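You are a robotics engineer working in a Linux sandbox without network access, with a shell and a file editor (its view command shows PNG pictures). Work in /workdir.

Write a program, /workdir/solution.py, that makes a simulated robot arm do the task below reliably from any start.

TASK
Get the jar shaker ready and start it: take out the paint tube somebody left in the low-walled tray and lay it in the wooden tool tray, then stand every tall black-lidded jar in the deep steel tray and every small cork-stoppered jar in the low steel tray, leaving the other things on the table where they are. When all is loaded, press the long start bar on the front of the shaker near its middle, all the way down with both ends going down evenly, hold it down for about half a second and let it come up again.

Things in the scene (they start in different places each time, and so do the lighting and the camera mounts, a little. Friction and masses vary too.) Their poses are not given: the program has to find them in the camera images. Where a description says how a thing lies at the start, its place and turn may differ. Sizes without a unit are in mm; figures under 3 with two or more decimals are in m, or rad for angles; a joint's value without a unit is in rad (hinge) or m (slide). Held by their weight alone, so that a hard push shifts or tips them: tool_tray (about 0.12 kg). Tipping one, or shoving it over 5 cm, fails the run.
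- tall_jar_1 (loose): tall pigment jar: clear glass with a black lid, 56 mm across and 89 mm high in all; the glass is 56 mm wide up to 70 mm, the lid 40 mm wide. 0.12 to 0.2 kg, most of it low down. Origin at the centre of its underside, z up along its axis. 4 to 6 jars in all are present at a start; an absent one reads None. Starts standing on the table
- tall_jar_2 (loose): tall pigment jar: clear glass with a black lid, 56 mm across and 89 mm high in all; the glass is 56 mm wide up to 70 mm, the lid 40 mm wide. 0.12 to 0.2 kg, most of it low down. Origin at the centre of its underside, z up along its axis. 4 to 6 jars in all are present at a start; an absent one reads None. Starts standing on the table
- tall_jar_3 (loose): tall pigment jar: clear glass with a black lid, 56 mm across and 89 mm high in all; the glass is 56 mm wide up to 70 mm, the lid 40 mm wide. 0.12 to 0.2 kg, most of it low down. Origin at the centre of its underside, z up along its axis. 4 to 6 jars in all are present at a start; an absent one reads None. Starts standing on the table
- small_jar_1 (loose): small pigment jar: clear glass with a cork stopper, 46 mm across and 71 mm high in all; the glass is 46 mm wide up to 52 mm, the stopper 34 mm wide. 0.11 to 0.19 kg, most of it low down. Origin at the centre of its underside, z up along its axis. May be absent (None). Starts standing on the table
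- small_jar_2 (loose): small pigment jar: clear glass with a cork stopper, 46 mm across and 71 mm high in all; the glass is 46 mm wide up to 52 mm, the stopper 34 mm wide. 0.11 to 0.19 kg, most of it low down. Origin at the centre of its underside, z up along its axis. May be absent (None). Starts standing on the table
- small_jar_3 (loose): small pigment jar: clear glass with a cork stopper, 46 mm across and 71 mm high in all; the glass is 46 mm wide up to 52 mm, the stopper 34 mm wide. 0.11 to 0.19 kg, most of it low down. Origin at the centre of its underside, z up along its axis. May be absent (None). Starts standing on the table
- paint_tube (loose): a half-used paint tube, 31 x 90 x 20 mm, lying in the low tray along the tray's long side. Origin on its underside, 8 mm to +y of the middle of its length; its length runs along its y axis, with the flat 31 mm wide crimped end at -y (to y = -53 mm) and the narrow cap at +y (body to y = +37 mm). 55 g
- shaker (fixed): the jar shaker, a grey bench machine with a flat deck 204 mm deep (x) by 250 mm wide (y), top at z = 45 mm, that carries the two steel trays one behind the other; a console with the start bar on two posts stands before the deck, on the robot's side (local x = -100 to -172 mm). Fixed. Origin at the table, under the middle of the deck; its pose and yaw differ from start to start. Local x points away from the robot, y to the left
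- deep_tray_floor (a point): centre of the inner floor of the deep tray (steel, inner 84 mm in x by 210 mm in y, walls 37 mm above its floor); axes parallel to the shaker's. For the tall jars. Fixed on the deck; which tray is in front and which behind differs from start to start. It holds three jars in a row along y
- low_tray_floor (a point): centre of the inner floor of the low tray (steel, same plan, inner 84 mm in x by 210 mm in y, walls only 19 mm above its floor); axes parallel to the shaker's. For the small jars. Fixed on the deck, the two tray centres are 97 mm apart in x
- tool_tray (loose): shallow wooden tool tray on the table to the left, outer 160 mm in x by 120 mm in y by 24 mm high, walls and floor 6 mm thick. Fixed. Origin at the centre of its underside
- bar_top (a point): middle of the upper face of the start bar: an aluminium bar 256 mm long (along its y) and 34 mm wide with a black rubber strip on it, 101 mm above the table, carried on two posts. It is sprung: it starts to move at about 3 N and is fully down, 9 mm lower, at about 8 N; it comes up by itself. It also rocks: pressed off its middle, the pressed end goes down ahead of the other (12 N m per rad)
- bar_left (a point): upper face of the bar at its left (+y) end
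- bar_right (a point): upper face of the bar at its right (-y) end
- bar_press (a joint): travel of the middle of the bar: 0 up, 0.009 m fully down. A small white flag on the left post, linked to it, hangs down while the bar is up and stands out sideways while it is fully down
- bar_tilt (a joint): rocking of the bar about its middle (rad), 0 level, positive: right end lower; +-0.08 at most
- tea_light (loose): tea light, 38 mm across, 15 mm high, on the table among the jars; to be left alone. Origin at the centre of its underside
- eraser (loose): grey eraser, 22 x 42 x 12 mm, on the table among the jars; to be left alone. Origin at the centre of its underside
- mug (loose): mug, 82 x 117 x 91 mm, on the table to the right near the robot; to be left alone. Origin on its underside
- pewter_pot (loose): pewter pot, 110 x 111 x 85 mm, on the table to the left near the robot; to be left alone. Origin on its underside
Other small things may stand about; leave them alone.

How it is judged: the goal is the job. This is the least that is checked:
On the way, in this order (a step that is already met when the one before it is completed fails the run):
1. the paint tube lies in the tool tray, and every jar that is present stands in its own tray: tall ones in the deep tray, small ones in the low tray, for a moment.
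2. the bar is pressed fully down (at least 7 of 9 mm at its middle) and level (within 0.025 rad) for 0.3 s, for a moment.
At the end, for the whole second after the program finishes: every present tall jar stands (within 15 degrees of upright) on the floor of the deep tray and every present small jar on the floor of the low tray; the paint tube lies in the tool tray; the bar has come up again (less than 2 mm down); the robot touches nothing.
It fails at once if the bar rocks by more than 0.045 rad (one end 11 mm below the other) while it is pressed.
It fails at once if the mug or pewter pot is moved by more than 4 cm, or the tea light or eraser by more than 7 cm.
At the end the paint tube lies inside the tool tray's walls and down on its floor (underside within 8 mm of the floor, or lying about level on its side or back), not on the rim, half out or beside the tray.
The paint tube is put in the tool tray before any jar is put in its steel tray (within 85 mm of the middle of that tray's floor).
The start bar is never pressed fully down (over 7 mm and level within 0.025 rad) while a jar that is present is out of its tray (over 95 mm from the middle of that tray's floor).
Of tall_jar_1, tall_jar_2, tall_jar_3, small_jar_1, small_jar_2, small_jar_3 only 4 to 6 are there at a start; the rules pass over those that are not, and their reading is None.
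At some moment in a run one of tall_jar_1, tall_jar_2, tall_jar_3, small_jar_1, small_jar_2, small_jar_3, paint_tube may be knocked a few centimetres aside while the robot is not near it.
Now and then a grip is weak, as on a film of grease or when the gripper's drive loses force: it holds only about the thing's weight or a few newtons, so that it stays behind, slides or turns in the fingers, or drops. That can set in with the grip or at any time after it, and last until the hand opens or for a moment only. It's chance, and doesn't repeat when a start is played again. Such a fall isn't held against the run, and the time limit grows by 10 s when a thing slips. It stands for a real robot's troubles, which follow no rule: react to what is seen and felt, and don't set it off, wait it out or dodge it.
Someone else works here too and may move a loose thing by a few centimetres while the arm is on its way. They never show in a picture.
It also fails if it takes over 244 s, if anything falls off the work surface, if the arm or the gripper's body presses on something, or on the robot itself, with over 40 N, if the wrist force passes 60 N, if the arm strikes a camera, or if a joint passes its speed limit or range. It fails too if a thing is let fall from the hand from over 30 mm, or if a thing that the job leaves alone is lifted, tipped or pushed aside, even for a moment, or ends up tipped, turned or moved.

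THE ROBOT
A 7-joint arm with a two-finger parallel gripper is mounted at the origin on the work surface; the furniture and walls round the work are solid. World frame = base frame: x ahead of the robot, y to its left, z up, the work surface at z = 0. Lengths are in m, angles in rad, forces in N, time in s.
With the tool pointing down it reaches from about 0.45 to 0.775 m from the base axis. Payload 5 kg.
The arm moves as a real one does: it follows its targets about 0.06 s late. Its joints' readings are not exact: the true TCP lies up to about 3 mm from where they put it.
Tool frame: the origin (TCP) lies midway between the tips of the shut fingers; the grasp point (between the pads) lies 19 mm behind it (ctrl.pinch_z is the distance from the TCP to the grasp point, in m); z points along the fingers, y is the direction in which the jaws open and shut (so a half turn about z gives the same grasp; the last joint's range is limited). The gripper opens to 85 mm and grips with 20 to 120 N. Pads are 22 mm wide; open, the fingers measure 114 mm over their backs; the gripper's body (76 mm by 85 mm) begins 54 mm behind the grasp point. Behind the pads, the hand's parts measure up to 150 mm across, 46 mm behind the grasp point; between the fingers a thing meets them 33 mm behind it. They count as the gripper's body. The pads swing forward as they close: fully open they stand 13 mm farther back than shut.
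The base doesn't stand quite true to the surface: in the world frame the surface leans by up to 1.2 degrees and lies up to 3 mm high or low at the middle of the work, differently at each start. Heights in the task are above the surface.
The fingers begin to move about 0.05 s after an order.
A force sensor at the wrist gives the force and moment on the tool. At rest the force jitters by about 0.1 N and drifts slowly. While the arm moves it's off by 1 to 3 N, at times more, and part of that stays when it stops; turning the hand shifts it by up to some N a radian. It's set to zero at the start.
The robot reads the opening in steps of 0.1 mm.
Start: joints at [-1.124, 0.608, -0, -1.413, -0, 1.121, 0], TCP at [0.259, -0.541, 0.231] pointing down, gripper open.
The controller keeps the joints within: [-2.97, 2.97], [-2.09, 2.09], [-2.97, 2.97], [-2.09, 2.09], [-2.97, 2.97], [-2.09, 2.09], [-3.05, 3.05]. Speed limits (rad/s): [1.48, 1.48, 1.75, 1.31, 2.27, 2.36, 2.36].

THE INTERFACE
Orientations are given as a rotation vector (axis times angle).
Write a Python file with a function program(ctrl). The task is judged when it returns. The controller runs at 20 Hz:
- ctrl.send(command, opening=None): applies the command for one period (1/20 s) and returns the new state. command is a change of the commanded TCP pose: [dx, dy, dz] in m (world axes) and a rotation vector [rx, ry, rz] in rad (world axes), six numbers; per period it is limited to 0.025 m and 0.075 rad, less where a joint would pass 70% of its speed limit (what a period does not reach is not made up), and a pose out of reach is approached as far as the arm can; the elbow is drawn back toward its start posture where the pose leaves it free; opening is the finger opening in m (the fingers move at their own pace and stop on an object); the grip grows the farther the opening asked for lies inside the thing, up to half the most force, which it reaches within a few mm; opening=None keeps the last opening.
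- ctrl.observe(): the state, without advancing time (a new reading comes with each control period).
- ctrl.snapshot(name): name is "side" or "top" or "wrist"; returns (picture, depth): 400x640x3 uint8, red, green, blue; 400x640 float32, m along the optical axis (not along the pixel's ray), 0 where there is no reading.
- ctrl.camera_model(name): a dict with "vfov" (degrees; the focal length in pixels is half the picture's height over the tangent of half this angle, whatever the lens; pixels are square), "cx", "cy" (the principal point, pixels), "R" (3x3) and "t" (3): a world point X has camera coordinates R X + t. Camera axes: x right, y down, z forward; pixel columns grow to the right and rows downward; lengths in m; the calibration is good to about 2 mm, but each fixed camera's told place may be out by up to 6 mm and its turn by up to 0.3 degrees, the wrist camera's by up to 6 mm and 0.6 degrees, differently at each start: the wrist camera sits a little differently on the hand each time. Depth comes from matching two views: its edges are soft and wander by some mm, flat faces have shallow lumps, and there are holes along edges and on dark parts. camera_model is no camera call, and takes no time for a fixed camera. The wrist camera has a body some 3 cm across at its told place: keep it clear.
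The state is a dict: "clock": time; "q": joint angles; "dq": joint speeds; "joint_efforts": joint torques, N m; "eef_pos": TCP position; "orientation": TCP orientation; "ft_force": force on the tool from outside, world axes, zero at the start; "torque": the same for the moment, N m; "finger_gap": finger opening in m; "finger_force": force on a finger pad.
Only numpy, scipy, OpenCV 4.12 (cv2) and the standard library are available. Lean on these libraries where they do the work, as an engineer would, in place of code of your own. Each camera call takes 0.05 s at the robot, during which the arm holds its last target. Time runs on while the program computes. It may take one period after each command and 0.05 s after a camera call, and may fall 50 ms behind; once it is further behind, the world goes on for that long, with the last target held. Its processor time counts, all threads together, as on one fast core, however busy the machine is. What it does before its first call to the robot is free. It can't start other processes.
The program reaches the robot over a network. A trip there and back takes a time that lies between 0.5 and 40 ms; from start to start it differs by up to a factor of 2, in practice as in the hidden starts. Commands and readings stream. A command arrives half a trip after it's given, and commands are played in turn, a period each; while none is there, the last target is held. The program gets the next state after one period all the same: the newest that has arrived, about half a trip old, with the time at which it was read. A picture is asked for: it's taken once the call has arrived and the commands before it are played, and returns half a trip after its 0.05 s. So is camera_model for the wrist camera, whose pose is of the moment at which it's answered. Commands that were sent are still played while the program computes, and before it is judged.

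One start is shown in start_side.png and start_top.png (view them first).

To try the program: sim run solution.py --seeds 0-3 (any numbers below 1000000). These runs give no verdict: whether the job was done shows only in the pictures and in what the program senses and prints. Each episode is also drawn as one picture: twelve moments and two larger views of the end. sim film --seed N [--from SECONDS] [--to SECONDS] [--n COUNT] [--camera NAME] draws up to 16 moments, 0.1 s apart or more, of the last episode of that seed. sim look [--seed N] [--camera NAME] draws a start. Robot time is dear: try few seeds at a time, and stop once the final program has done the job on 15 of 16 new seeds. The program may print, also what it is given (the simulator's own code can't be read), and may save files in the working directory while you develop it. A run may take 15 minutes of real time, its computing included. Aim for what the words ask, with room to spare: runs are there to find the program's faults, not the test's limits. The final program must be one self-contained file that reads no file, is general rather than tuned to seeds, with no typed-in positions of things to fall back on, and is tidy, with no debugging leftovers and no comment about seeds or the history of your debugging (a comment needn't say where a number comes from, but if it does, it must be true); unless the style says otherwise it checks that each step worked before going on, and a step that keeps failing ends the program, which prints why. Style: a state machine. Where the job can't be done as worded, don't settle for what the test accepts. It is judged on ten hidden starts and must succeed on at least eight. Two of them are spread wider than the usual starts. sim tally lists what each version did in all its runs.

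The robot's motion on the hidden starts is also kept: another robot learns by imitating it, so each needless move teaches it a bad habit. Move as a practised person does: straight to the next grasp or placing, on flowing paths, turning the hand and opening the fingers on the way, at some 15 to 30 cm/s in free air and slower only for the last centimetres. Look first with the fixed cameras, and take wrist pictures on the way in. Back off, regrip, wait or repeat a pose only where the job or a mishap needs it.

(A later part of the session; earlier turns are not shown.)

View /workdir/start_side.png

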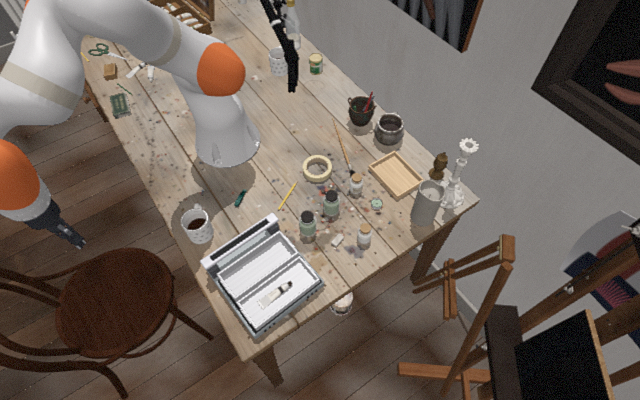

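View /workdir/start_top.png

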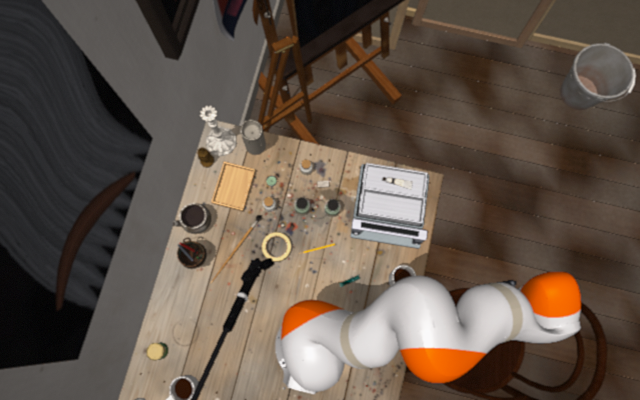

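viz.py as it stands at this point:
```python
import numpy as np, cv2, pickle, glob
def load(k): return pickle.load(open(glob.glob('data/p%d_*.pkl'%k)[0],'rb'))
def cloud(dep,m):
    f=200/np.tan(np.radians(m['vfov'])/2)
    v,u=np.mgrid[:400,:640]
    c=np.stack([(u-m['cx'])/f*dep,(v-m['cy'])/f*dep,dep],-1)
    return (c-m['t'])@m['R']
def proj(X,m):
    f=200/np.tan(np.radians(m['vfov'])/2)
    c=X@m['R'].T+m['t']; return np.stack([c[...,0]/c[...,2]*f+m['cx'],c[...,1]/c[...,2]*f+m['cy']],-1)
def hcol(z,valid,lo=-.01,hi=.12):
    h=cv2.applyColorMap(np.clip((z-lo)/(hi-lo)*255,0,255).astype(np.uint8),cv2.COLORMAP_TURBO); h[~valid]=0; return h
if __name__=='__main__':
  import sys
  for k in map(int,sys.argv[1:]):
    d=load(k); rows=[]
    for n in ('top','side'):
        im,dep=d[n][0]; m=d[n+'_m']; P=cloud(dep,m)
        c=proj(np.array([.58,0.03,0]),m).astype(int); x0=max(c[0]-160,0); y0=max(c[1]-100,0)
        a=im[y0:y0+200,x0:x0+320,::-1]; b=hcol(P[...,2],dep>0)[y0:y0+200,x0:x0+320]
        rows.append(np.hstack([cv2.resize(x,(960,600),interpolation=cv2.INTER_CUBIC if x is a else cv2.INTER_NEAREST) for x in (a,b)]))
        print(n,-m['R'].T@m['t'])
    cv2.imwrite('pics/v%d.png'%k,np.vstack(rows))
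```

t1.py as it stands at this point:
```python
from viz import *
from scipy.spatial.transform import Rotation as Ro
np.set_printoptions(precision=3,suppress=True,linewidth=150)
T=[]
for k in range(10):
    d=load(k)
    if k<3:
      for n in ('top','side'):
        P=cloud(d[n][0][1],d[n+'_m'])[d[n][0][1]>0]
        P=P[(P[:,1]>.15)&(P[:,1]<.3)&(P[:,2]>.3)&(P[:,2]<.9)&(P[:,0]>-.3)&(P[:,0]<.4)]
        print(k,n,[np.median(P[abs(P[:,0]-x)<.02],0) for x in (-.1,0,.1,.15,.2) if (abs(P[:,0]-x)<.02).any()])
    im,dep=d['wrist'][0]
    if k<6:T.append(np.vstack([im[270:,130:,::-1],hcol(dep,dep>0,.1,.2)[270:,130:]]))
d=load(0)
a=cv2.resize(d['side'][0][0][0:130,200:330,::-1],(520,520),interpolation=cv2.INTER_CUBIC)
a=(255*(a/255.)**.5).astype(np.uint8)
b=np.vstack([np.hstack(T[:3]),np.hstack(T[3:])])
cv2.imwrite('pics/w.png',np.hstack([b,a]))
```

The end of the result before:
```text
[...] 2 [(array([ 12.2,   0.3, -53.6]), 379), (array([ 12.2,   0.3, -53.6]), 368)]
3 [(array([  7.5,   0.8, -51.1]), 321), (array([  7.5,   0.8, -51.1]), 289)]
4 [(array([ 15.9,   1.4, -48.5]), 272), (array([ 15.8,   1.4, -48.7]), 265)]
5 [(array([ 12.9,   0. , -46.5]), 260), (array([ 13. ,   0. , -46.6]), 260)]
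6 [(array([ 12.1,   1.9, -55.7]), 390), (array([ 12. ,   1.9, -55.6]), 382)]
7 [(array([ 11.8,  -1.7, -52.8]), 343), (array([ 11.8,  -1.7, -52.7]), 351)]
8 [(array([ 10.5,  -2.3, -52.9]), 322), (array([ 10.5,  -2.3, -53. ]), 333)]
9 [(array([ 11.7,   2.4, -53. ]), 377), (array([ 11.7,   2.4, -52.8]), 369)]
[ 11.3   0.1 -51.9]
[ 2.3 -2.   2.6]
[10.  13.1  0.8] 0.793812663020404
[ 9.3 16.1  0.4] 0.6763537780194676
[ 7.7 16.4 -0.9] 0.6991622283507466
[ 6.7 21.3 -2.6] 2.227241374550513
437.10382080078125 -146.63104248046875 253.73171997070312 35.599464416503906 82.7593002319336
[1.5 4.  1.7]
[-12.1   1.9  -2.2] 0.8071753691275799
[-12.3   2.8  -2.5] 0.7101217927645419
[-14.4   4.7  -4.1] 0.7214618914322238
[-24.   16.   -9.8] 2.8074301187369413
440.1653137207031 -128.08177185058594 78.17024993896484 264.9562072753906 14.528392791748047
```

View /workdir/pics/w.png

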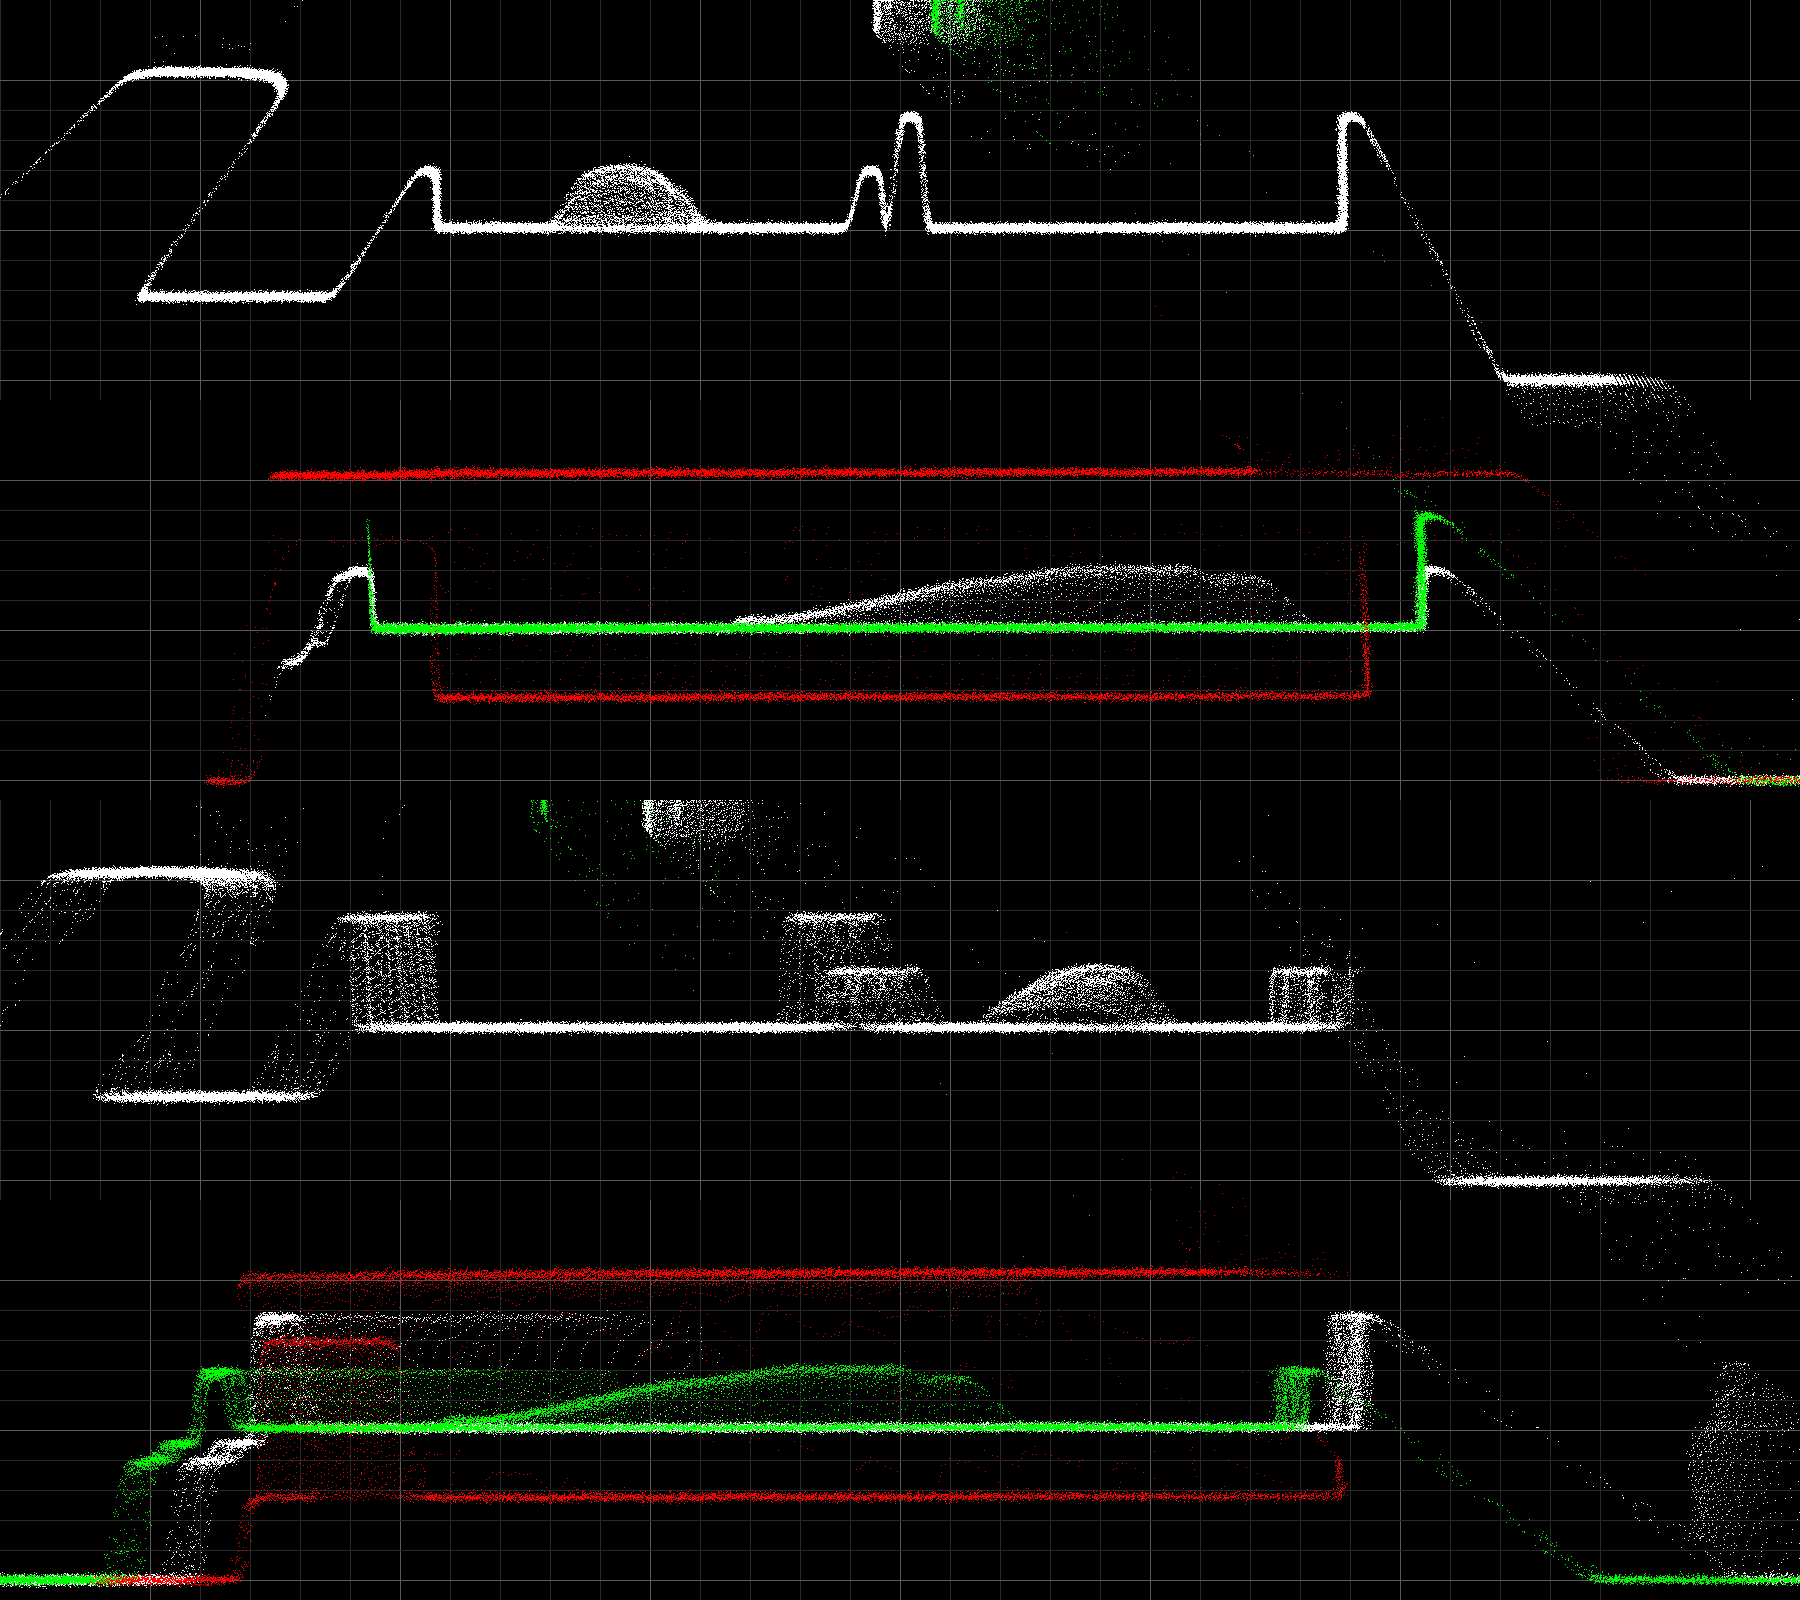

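```bash
cd /workdir; cat > part1.py <<'E'
"""Load the jar shaker and start it.

A state machine (class Job) on top of three layers: View turns a picture into
points, Scene keeps what is known about the table, Arm plays smooth paths.
All planning is done in the table frame: the base frame tilted and shifted so
that the work surface is z = 0. Lengths are in m, angles in rad, forces in N.
"""
from collections import namedtuple
from dataclasses import dataclass

import cv2
import numpy as np
from scipy.optimize import least_squares
from scipy.spatial.transform import Rotation

cv2.setNumThreads(1)

# ---------------------------------------------------------------- the things

# grip: height of the TCP over the jar's underside when it is held by the glass
Kind = namedtuple("Kind", "name radius shoulder lid_radius height grip wall")
TALL = Kind("tall jar", 0.028, 0.070, 0.020, 0.089, 0.045, 0.037)
SMALL = Kind("small jar", 0.023, 0.052, 0.017, 0.071, 0.028, 0.019)
KINDS = (TALL, SMALL)

DECK_HALF, DECK_TOP = np.array([0.102, 0.125]), 0.045
TRAY_HALF, TRAY_X, TRAY_FLOOR, TRAY_WALL = np.array([0.042, 0.105]), 0.0485, 0.051, 0.005
BAR_HALF, BAR_X, BAR_TOP, BAR_TRAVEL = np.array([0.017, 0.128]), -0.138, 0.102, 0.009
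CONSOLE_HALF, CONSOLE_TOP = np.array([0.036, 0.125]), 0.028
TOOL_TRAY_HALF, TOOL_TRAY_RIM, TOOL_TRAY_WALL = np.array([0.080, 0.060]), 0.024, 0.006

# The part of the table frame that is searched, and the grid laid over it.
AREA_LOW, AREA_HIGH, CELL = np.array([0.26, -0.46]), np.array([0.86, 0.68]), 0.004
GRID = tuple(np.round((AREA_HIGH - AREA_LOW) / CELL).astype(int))


class Failure(Exception):
    """The job cannot go on."""


# ------------------------------------------------------------ plane geometry

def unit(angle):
    return np.array([np.cos(angle), np.sin(angle)])


def wrap(angle, period=2 * np.pi):
    return (angle + period / 2) % period - period / 2


def distance(a, b):
    return np.hypot(a[..., 0] - b[..., 0], a[..., 1] - b[..., 1])


def peak(values, width):
    """The most frequent value, to within the given width."""
    ordered = np.sort(values)
    counts = np.searchsorted(ordered, ordered + 2 * width) - np.arange(len(ordered))
    centre = ordered[counts.argmax()] + width
    for _ in range(3):
        centre = ordered[np.abs(ordered - centre) <= width * 1.001].mean()
    return centre


def outside(xy, half):
    """Signed distance to a rectangle about the origin, measured along its axes."""
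    return np.maximum(np.abs(xy[..., 0]) - half[0], np.abs(xy[..., 1]) - half[1])


def lattice(half, step=0.004):
    """Points that fill a rectangle about the origin."""
    axes = [np.linspace(-h, h, int(np.ceil(2 * h / step)) + 1) for h in half]
    return np.stack(np.meshgrid(*axes), -1).reshape(-1, 2)


def outline(half):
    points = lattice(half)
    return points[outside(points, half) > -1e-6]


def disc(radius):
    rings = np.linspace(radius, 0.003, int(radius / 0.007) + 1)
    return np.vstack([r * unit(np.arange(0, 2 * np.pi, 0.005 / r)).T for r in rings])


def at_height(xy, z):
    return np.column_stack([xy, np.broadcast_to(z, len(xy))])


def cells(xy):
    index = ((xy[:, :2] - AREA_LOW) / CELL).astype(int)
    return index[:, 0].clip(0, GRID[0] - 1), index[:, 1].clip(0, GRID[1] - 1)


def cell_centre(i, j):
    return AREA_LOW + (np.stack([i, j], -1) + 0.5) * CELL


def grid_sum(points, weights):
    flat = np.ravel_multi_index(cells(points), GRID)
    return np.bincount(flat, weights, GRID[0] * GRID[1]).reshape(GRID).astype(np.float32)


def grid_max(points):
    grid = np.zeros(GRID, np.float32)
    order = points[np.argsort(points[:, 2])]
    grid[cells(order)] = order[:, 2]
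    return grid


def kernel_offsets(reach):
    steps = np.arange(-int(reach / CELL), int(reach / CELL) + 1) * CELL
    return np.stack(np.meshgrid(steps, steps, indexing="ij"), -1)


def round_kernel(radius):
    return (np.linalg.norm(kernel_offsets(radius), axis=-1) <= radius).astype(np.uint8)


def clusters(points, area, least):
    """Masks of the connected groups of points that cover at least the given area."""
    _, labels = cv2.connectedComponents((grid_sum(points, area) > 0).astype(np.uint8))
    label = labels[cells(points)]
    return [label == k for k in np.flatnonzero(np.bincount(label, area) > least)]


def long_axis(xy, weights=None):
    """Weighted centre of a set of points and the direction of its greatest spread."""
    axis = np.linalg.eigh(np.cov(xy.T, aweights=weights))[1][:, 1]
    return np.average(xy, 0, weights), np.arctan2(axis[1], axis[0])


@dataclass
class Frame:
    """A place and a turn on the table."""
    xy: np.ndarray
    yaw: float

    def axes(self):
        return np.array([unit(self.yaw), unit(self.yaw + np.pi / 2)])

    def local(self, points):
        return (points[..., :2] - self.xy) @ self.axes().T

    def table(self, local):
        return np.asarray(local) @ self.axes() + self.xy


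def fit_frame(start, points, misfit):
    """The frame near start in which misfit(local points) is least, outliers aside."""
    def residuals(p):
        frame = Frame(start.xy + p[:2], start.yaw + 10 * p[2])
        return np.r_[misfit(frame.local(points)), 0.05 * p]

    p = np.zeros(3)
    for scale in (0.006, 0.002):
        p = least_squares(residuals, p, loss="cauchy", f_scale=scale, x_scale=0.01, max_nfev=10).x
    return Frame(start.xy + p[:2], start.yaw + 10 * p[2])


def thinned(points, most=500):
    return points[::len(points) // most + 1]


# ------------------------------------------------------------------ pictures

class Camera:
    """Turns pictures into points."""

    def __init__(self, model, stride):
        self.stride = stride
        self.focal = 200 / np.tan(np.radians(model["vfov"]) / 2)
        rows, columns = np.mgrid[0:400:stride, 0:640:stride]
        self.rays = np.dstack([(columns - model["cx"]) / self.focal, (rows - model["cy"]) / self.focal,
                               np.ones(rows.shape)]).astype(np.float32)
        self.turn = np.array(model["R"]).T
        self.place = -self.turn @ np.array(model["t"])

    def view(self, snapshot, turn, place, bounded=True):
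        """The points of a snapshot, for a camera with the given pose."""
        picture, depth = (np.ascontiguousarray(a[::self.stride, ::self.stride]) for a in snapshot)
        rays = cv2.transform(self.rays, turn)
        points = rays * depth[..., None] + place.astype(np.float32)
        keep = depth > 0
        if bounded:
            keep &= cv2.inRange(points, (*AREA_LOW, -0.04), (*AREA_HIGH, 0.45)) > 0
        box = np.ones((3, 3), np.uint8)
        jump = cv2.dilate(depth, box) - cv2.erode(np.where(depth > 0, depth, np.float32(9)), box)
        pixel = depth[keep] * self.stride / self.focal
        area = pixel ** 2 / np.maximum(np.abs(rays[..., 2][keep]), 0.2)
        return View(points[keep].astype(float), picture[keep], area, jump[keep] / (2 * pixel), place)


@dataclass
class View:
    """Points with their colour, the level area each stands for, and the depth's slope there."""
    points: np.ndarray
    colour: np.ndarray
    area: np.ndarray
    slope: np.ndarray
    eye: np.ndarray

    def only(self, mask):
        return View(self.points[mask], self.colour[mask], self.area[mask], self.slope[mask], self.eye)


def fit_surface(points):
    """Coefficients (a, b, c) of the work surface z = a x + b y + c."""
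    points = thinned(points[np.abs(points[:, 2]) < 0.025], 6000)
    if len(points) < 500:
        raise Failure("the work surface is not in view")
    rows = at_height(points[:, :2], 1.0)
    inliers = np.ones(len(points), bool)
    for tolerance in (0.012, 0.008, 0.006, 0.005, 0.005):
        plane = np.linalg.lstsq(rows[inliers], points[inliers, 2], rcond=None)[0]
        inliers = np.abs(rows @ plane - points[:, 2]) < tolerance
    return plane


def mount_error(points, gap):
    """Shift that puts the open pads, seen in the tool frame, where they are known to be."""
    side, back = 0.011, -0.0507
    points = points[(points[:, 2] < -0.02) & (np.abs(points[:, 1]) < 0.07)]
    pads = points[(points[:, 2] > -0.042) & (points[:, 2] < -0.024)]
    left, right = pads[pads[:, 1] > 0, 1], pads[pads[:, 1] < 0, 1]
    if min(len(left), len(right)) < 50:
        return np.zeros(3)
    y = (peak(left, 0.001) + peak(right, 0.001)) / 2

    def behind_face(p):
        return p[np.abs(np.abs(p[:, 1] - y) - gap / 2 - 0.0033) < 0.002]

    x = peak(behind_face(pads)[:, 0], 0.001)
    ends = behind_face(points)
    ends = ends[(np.abs(ends[:, 0] - x + 0.0037) < 0.0023) & (np.abs(ends[:, 2] - back) < 0.011)]
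    z = peak(ends[:, 2], 0.001) if len(ends) > 10 else back
    return np.clip([side - x, -y, back - z], -0.009, 0.009)


def find_bar(view):
    """The shaker's frame as given by its start bar, or None."""
    high = view.only((np.abs(view.points[:, 2] - BAR_TOP) < 0.012) & (view.slope < 3))
    for group in clusters(high.points, high.area, 0.003):
        centre, angle = long_axis(high.points[group, :2])
        frame = Frame(centre, wrap(angle + np.pi / 2, np.pi))
        low, top = np.percentile(frame.local(high.points[group]), [1, 99], axis=0)
        if top[0] - low[0] < 0.05 and 0.21 < top[1] - low[1] < 0.29:
            return Frame(frame.table((low + top) / 2 - [BAR_X, 0]), frame.yaw)
    return None


def find_tool_tray(views):
    """The tool tray's frame: a rim of its size that stands over what is inside and outside."""
    points = np.vstack([v.points[v.slope < 3] for v in views])
    count = cv2.blur(grid_sum(points, np.ones(len(points))), (2, 2), anchor=(0, 0))
    height = cv2.blur(grid_sum(points, points[:, 2]), (2, 2), anchor=(0, 0)) / np.maximum(count, 1e-3)
    raised = np.where(height < 0.032, height.clip(0, 0.016), 0).astype(np.float32)
    filled = height.clip(0, 0.03)
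    best = (-np.inf,)
    for yaw in np.radians(np.arange(-90, 90, 6)):
        edge = outside(Frame(np.zeros(2), yaw).local(kernel_offsets(0.1)), TOOL_TRAY_HALF)
        rim, floor = (m.astype(np.float32) / m.sum() for m in (np.abs(edge + 0.003) < 0.004, edge < -0.016))
        score = cv2.filter2D(raised, -1, rim) - 0.7 * cv2.filter2D(filled, -1, floor)
        best = max(best, (score.max(), yaw, np.unravel_index(score.argmax(), GRID)))
    if best[0] < 0.004:
        raise Failure("the tool tray is not in view")
    return Frame(cell_centre(*best[2]) + CELL / 2, best[1])


# --------------------------------------------------------------------- scene

@dataclass(eq=False)
class Jar:
    kind: Kind
    xy: np.ndarray


class Scene:
    """What stands where."""

    def __init__(self, views):
        bars = [find_bar(v) for v in views]
        found = [b for b in bars if b]
        if not found:
            raise Failure("the shaker is not in view")
        self.shaker = Frame(np.mean([b.xy for b in found], 0), np.mean([b.yaw for b in found]))
        self.bar_seen = [(b or self.shaker).table([BAR_X, 0]) for b in bars]
        for view, shift in zip(views, self.camera_shifts()):
            view.points[:, :2] += shift
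        points = np.vstack([v.points for v in views])
        local = self.shaker.local(points)
        walls = [np.percentile(points[(np.abs(np.abs(local[:, 1]) - TRAY_HALF[1]) < 0.012)
                                      & (np.abs(local[:, 0] - x) < 0.025), 2], 90) for x in (TRAY_X, -TRAY_X)]
        deep = TRAY_X if walls[0] > walls[1] else -TRAY_X
        self.tray_x = {TALL: deep, SMALL: -deep}
        self.tool_tray = find_tool_tray(views)
        self.jars = self.merge_jars(views)
        self.count = {kind: sum(j.kind is kind for j in self.jars) for kind in KINDS}
        self.clutter = self.find_clutter(views)

    def camera_shifts(self):
        """For each fixed camera, the shift that puts the bar it saw where the bar is."""
        return [self.shaker.table([BAR_X, 0]) - seen for seen in self.bar_seen]

    def tray(self, kind):
        return Frame(self.shaker.table([self.tray_x[kind], 0]), self.shaker.yaw)

    def in_tray(self, xy, kind):
        return outside(self.tray(kind).local(xy), TRAY_HALF) < 0

    def ground(self, xy):
        """Height of the floor under the given places."""
        local = self.shaker.local(xy)
        height = np.where(outside(self.tool_tray.local(xy), TOOL_TRAY_HALF) < 0, TOOL_TRAY_WALL, 0.0)
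        height = np.where(outside(local - [BAR_X, 0], CONSOLE_HALF) < 0, CONSOLE_TOP, height)
        return np.where(outside(local, DECK_HALF) < 0, TRAY_FLOOR, height)

    def obstacles(self, but=None):
        """Points on top of everything that stands up, save for one jar."""
        parts = [self.clutter, at_height(self.shaker.table(lattice(BAR_HALF, 0.006) + [BAR_X, 0]), BAR_TOP),
                 at_height(self.shaker.table(outline(DECK_HALF)), DECK_TOP),
                 at_height(self.shaker.table(outline(CONSOLE_HALF) + [BAR_X, 0]), CONSOLE_TOP)]
        for grown in (0, 1):
            parts.append(at_height(self.tool_tray.table(outline(TOOL_TRAY_HALF - grown * TOOL_TRAY_WALL)),
                                   TOOL_TRAY_RIM))
            parts += [at_height(self.tray(k).table(outline(TRAY_HALF + grown * TRAY_WALL)), TRAY_FLOOR + k.wall)
                      for k in KINDS]
        for jar in self.jars:
            if jar is not but:
                base, kind = self.ground(jar.xy), jar.kind
                parts.append(at_height(jar.xy + disc(kind.radius), base + kind.shoulder))
                parts.append(at_height(jar.xy + disc(kind.lid_radius), base + kind.height))
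        return np.vstack(parts)

    def find_clutter(self, views):
        """Top points of the things that are no part of the job."""
        tops = []
        for view in views:
            points = view.points[(view.slope < 4) & (view.points[:, 2] > 0.011)]
            other = outside(self.shaker.local(points) + [0.035, 0], (0.137, 0.128)) > 0.012
            other &= (outside(self.tool_tray.local(points), TOOL_TRAY_HALF) > 0.012) | (points[:, 2] > 0.04)
            for jar in self.jars:
                other &= distance(points, jar.xy) > jar.kind.radius + 0.014
            tops.append(grid_max(points[other]))
        height = np.max(tops, 0)
        solid = cv2.boxFilter((height > 0).astype(np.float32), -1, (5, 5), normalize=False) >= 7
        i, j = np.nonzero(solid & (height > 0))
        return at_height(cell_centre(i, j), height[i, j])

    def find_jars(self, view):
        """Standing jars: a level lid of the right size, height and colour with nothing as high round it."""
        rise = view.points[:, 2] - self.ground(view.points)
        view, rise = view.only(rise > 0.05), rise[rise > 0.05]
        jars = []
        for kind in KINDS:
            on_lid = (np.abs(rise - kind.height) < 0.008) & (view.slope < 3)
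            inner, near, far = (round_kernel(kind.lid_radius + extra) for extra in (0, 0.008, 0.016))
            lid = grid_sum(view.points, view.area * on_lid)
            high = grid_sum(view.points, view.area * (rise > kind.height - 0.008) * (rise < 0.11))
            score = (cv2.filter2D(lid, -1, inner) - cv2.filter2D(high, -1, far)
                     + cv2.filter2D(high, -1, near)) / (np.pi * kind.lid_radius ** 2)
            tops = (score > 0.45) & (score == cv2.dilate(score, np.ones((11, 11), np.uint8)))
            for xy in cell_centre(*np.nonzero(tops)):
                own = on_lid & (distance(view.points, xy) < kind.lid_radius + 0.006)
                core = own & (distance(view.points, xy) < kind.lid_radius - 0.005)
                if core.sum() < 5 or any(distance(j.xy, xy) < 0.035 for j in jars):
                    continue
                red, _, blue = np.median(view.colour[core], 0)
                corky = red > 1.3 * blue + 6
                if (kind is SMALL and corky) or (kind is TALL and red < 110 and not corky):
                    level = np.abs(rise - np.median(rise[core])) < max(0.002, 2 * rise[core].std())
                    shape = cv2.moments(cv2.convexHull((view.points[own & level, :2] * 1000).astype(np.float32)))
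                    if shape["m00"] > 0:
                        jars.append(Jar(kind, np.array([shape["m10"], shape["m01"]]) / shape["m00"] / 1000))
        return jars

    def merge_jars(self, views):
        jars = []
        for seen in (jar for view in views for jar in self.find_jars(view)):
            same = [j for j in jars if distance(j.xy, seen.xy) < 0.03]
            if same:
                same[0].xy = (same[0].xy + seen.xy) / 2
            else:
                jars.append(seen)
        return jars

    def refine_shaker(self, view):
        """Fit the rims of the two steel trays to a wrist view."""
        near = view.points[(outside(self.shaker.local(view.points), DECK_HALF) < 0.012) & (view.slope < 3)]
        rims = [thinned(near[np.abs(near[:, 2] - TRAY_FLOOR - k.wall) < 0.003], 400) for k in KINDS]
        if min(map(len, rims)) < 50:
            raise Failure("the steel trays are not where the fixed cameras showed them")
        centres = np.vstack([np.tile([self.tray_x[k], 0], (len(r), 1)) for k, r in zip(KINDS, rims)])
        self.shaker = fit_frame(self.shaker, np.vstack(rims),
                                lambda local: outside(local - centres, TRAY_HALF + TRAY_WALL / 2))

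    def refine_tool_tray(self, view):
        """Fit the tool tray's rim to a wrist view, searching widely in case it was moved."""
        rim = view.points[(np.abs(view.points[:, 2] - TOOL_TRAY_RIM) < 0.004) & (view.slope < 3)
                          & (distance(view.points, self.tool_tray.xy) < 0.17)]
        if len(rim) < 50:
            return False
        half = TOOL_TRAY_HALF - TOOL_TRAY_WALL / 2
        seen = cv2.blur((grid_max(rim) > 0).astype(np.float32), (2, 2), anchor=(0, 0))
        i, j = (int(k[0]) for k in cells(self.tool_tray.xy[None]))
        shifts = np.arange(-15, 16)
        padded = np.pad(seen, 40)[i:i + 81, j:j + 81]
        best = (-np.inf,)
        for yaw in self.tool_tray.yaw + np.radians(np.arange(-20, 21, 4)):
            edge = np.abs(outside(Frame(np.zeros(2), yaw).local(kernel_offsets(0.101)), half)) < 0.003
            score = cv2.matchTemplate(padded, edge.astype(np.float32) / edge.sum(), cv2.TM_CCORR)
            a, b = np.unravel_index(score.argmax(), score.shape)
            best = max(best, (score[a, b], yaw, i + shifts[a], j + shifts[b]))
        if best[0] < 0.3:
            return False
        self.tool_tray = fit_frame(Frame(cell_centre(*best[2:]) + CELL / 2, best[1]), thinned(rim),
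                                   lambda local: outside(local, half))
        return True
E
cat > t5.py <<'E'
from viz import load
import sys,time
exec(open('part1.py').read())
np.set_printoptions(precision=3,suppress=True,linewidth=170)
out=[]
for k in range(10):
    d=load(k);V=[];pl=[]
    for n in ('top','side'):
        c=Camera(d[n+'_m'],1);t=time.process_time();v=c.view(d[n][0],c.turn,c.place);t1=time.process_time()-t
        p=fit_surface(v.points);v.points[:,2]-=at_height(v.points[:,:2],1)@p;V.append(v);pl.append(np.r_[p[:2],p@[.55,0,1]]*1000)
    t=time.process_time();S=Scene(V);t2=time.process_time()-t
    t=time.process_time();J=[S.find_jars(v) for v in V];t3=time.process_time()-t
    print(k,np.round(pl,1).tolist(),'%.3f %.3f %.3f'%(t1,t2,t3),S.shaker,np.array(S.camera_shifts())[0]*1000,S.tray_x[TALL],S.tool_tray,len(S.clutter))
    for j in J: print('   ',[(a.kind.name[0],*(a.xy*1000).round().astype(int).tolist()) for a in j])
    h=grid_max(S.obstacles())[::-1,::-1]
    out.append(cv2.resize(cv2.applyColorMap((h/.2*255).clip(0,255).astype(np.uint8),cv2.COLORMAP_TURBO),None,fx=2,fy=2,interpolation=0))
out+=[out[0]*0]*2
cv2.imwrite('pics/w.png',np.vstack([np.hstack(out[i*3:i*3+3]) for i in range(4)]))
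E
python3 t5.py
```

View /workdir/pics/w.png

```text
0 [[0.6, 14.8, -1.5], [-7.3, 14.6, 1.9]] 0.004 0.166 0.029 Frame(xy=array([0.488, 0.152]), yaw=np.float64(-0.8579774826258413)) [-36.99  405.757] -0.0485 Frame(xy=array([0.472, 0.06 ]), yaw=np.float64(0.0)) 2695
    [('t', 432, 464), ('t', 490, 552)]
    [('t', 469, -296), ('t', 527, -207), ('s', 556, -72), ('s', 603, -198)]
1 [[-21.2, 4.3, -1.1], [-21.1, -1.4, -1.6]] 0.005 0.162 0.027 Frame(xy=array([ 0.566, -0.115]), yaw=np.float64(0.1322562627653281)) [ 5.364 -4.145] -0.0485 Frame(xy=array([0.404, 0.48 ]), yaw=np.float64(-0.10471975511965978)) 2464
    [('t', 412, 246), ('t', 479, 179), ('t', 543, 250), ('s', 433, 63), ('s', 502, 345)]
    [('t', 421, 247), ('t', 484, 179), ('t', 553, 245), ('s', 443, 57), ('s', 506, 345), ('s', 618, 137)]
2 [[12.3, 5.3, 1.6], [18.5, 0.7, -2.5]] 0.004 0.166 0.029 Frame(xy=array([0.476, 0.287]), yaw=np.float64(0.8050922317884246)) [-27.523 367.272] -0.0485 Frame(xy=array([ 0.264, -0.188]), yaw=np.float64(-1.5707963267948966)) 2143
    [('t', 402, 476), ('s', 441, 570), ('s', 617, 604)]
    [('t', 418, -309), ('t', 511, -24), ('s', 454, -219), ('s', 634, -180)]
3 [[0.7, 20.1, -1.0], [3.5, 18.3, -7.6]] 0.005 0.163 0.025 Frame(xy=array([0.484, 0.157]), yaw=np.float64(-0.8254355113081491)) [-33.783 408.194] -0.0485 Frame(xy=array([0.384, 0.072]), yaw=np.float64(0.0)) 2660
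    [('t', 497, 548), ('t', 589, 533)]
    [('t', 524, -215), ('t', 615, -228), ('s', 495, -144), ('s', 657, -150)]
4 [[-2.2, 19.5, -5.2], [-0.3, 19.5, -3.4]] 0.005 0.164 0.026 Frame(xy=array([ 0.573, -0.131]), yaw=np.float64(-0.04880950158458397)) [1.578 0.94 ] -0.0485 Frame(xy=array([0.448, 0.404]), yaw=np.float64(0.0)) 2188
    [('t', 413, 95), ('t', 452, 202), ('t', 587, 176), ('s', 644, 94)]
    [('t', 421, 90), ('t', 461, 202), ('t', 590, 175), ('s', 502, 301), ('s', 590, 275), ('s', 648, 96)]
5 [[-10.2, 0.9, -7.2], [-15.8, -0.8, 0.1]] 0.004 0.165 0.027 Frame(xy=array([0.474, 0.162]), yaw=np.float64(-0.8465360256649275)) [-49.665 396.747] -0.0485 Frame(xy=array([0.44 , 0.068]), yaw=np.float64(-0.10471975511965978)) 2974
    [('t', 542, 552), ('s', 367, 599), ('s', 376, 492), ('s', 456, 515)]
    [('t', 606, -194), ('s', 428, -148), ('s', 443, -253), ('s', 515, -226)]
6 [[-17.1, 3.2, 2.5], [-13.2, 3.8, -6.2]] 0.005 0.168 0.030 Frame(xy=array([0.486, 0.297]), yaw=np.float64(0.7649884456263094)) [-42.131 361.43 ] -0.0485 Frame(xy=array([0.388, 0.044]), yaw=np.float64(0.10471975511965978)) 1990
    [('t', 372, 566), ('t', 508, 527), ('t', 610, 398), ('s', 492, 646)]
    [('t', 408, -204), ('t', 544, -248), ('t', 644, -375), ('s', 453, -88), ('s', 527, -126), ('s', 547, -11)]
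7 [[9.1, 16.4, -0.1], [7.2, 16.4, -4.8]] 0.005 0.167 0.026 Frame(xy=array([0.485, 0.176]), yaw=np.float64(-0.8239017261186647)) [-40.219 389.454] -0.0485 Frame(xy=array([0.496, 0.112]), yaw=np.float64(-0.10471975511965978)) 3939
    [('t', 393, 594), ('t', 430, 512), ('s', 594, 465)]
    [('t', 427, -127), ('t', 458, -217), ('s', 591, -146), ('s', 624, -261), ('s', 629, -68)]
8 [[-7.8, 0.6, -5.4], [-9.5, -3.9, 0.0]] 0.004 0.165 0.027 Frame(xy=array([0.495, 0.312]), yaw=np.float64(0.8361803950496571)) [-18.719 343.617] -0.0485 Frame(xy=array([0.268, 0.572]), yaw=np.float64(1.4660765716752369)) 2720
    [('t', 397, 425), ('t', 614, 557), ('t', 615, 421), ('s', 420, 634), ('s', 459, 491)]
    [('t', 397, -321), ('t', 611, -320), ('t', 611, -190), ('s', 425, -110), ('s', 461, -253)]
9 [[-18.3, -3.8, -3.9], [-17.3, -1.6, -2.1]] 0.005 0.164 0.026 Frame(xy=array([ 0.581, -0.162]), yaw=np.float64(0.08430149543374021)) [-2.475  0.924] 0.0485 Frame(xy=array([0.42 , 0.504]), yaw=np.float64(-0.10471975511965978)) 2195
    [('t', 352, 406), ('t', 488, 159), ('t', 489, 304), ('s', 578, 325)]
    [('t', 355, 397), ('t', 491, 155), ('t', 487, 300), ('s', 563, 526), ('s', 580, 327)]
```

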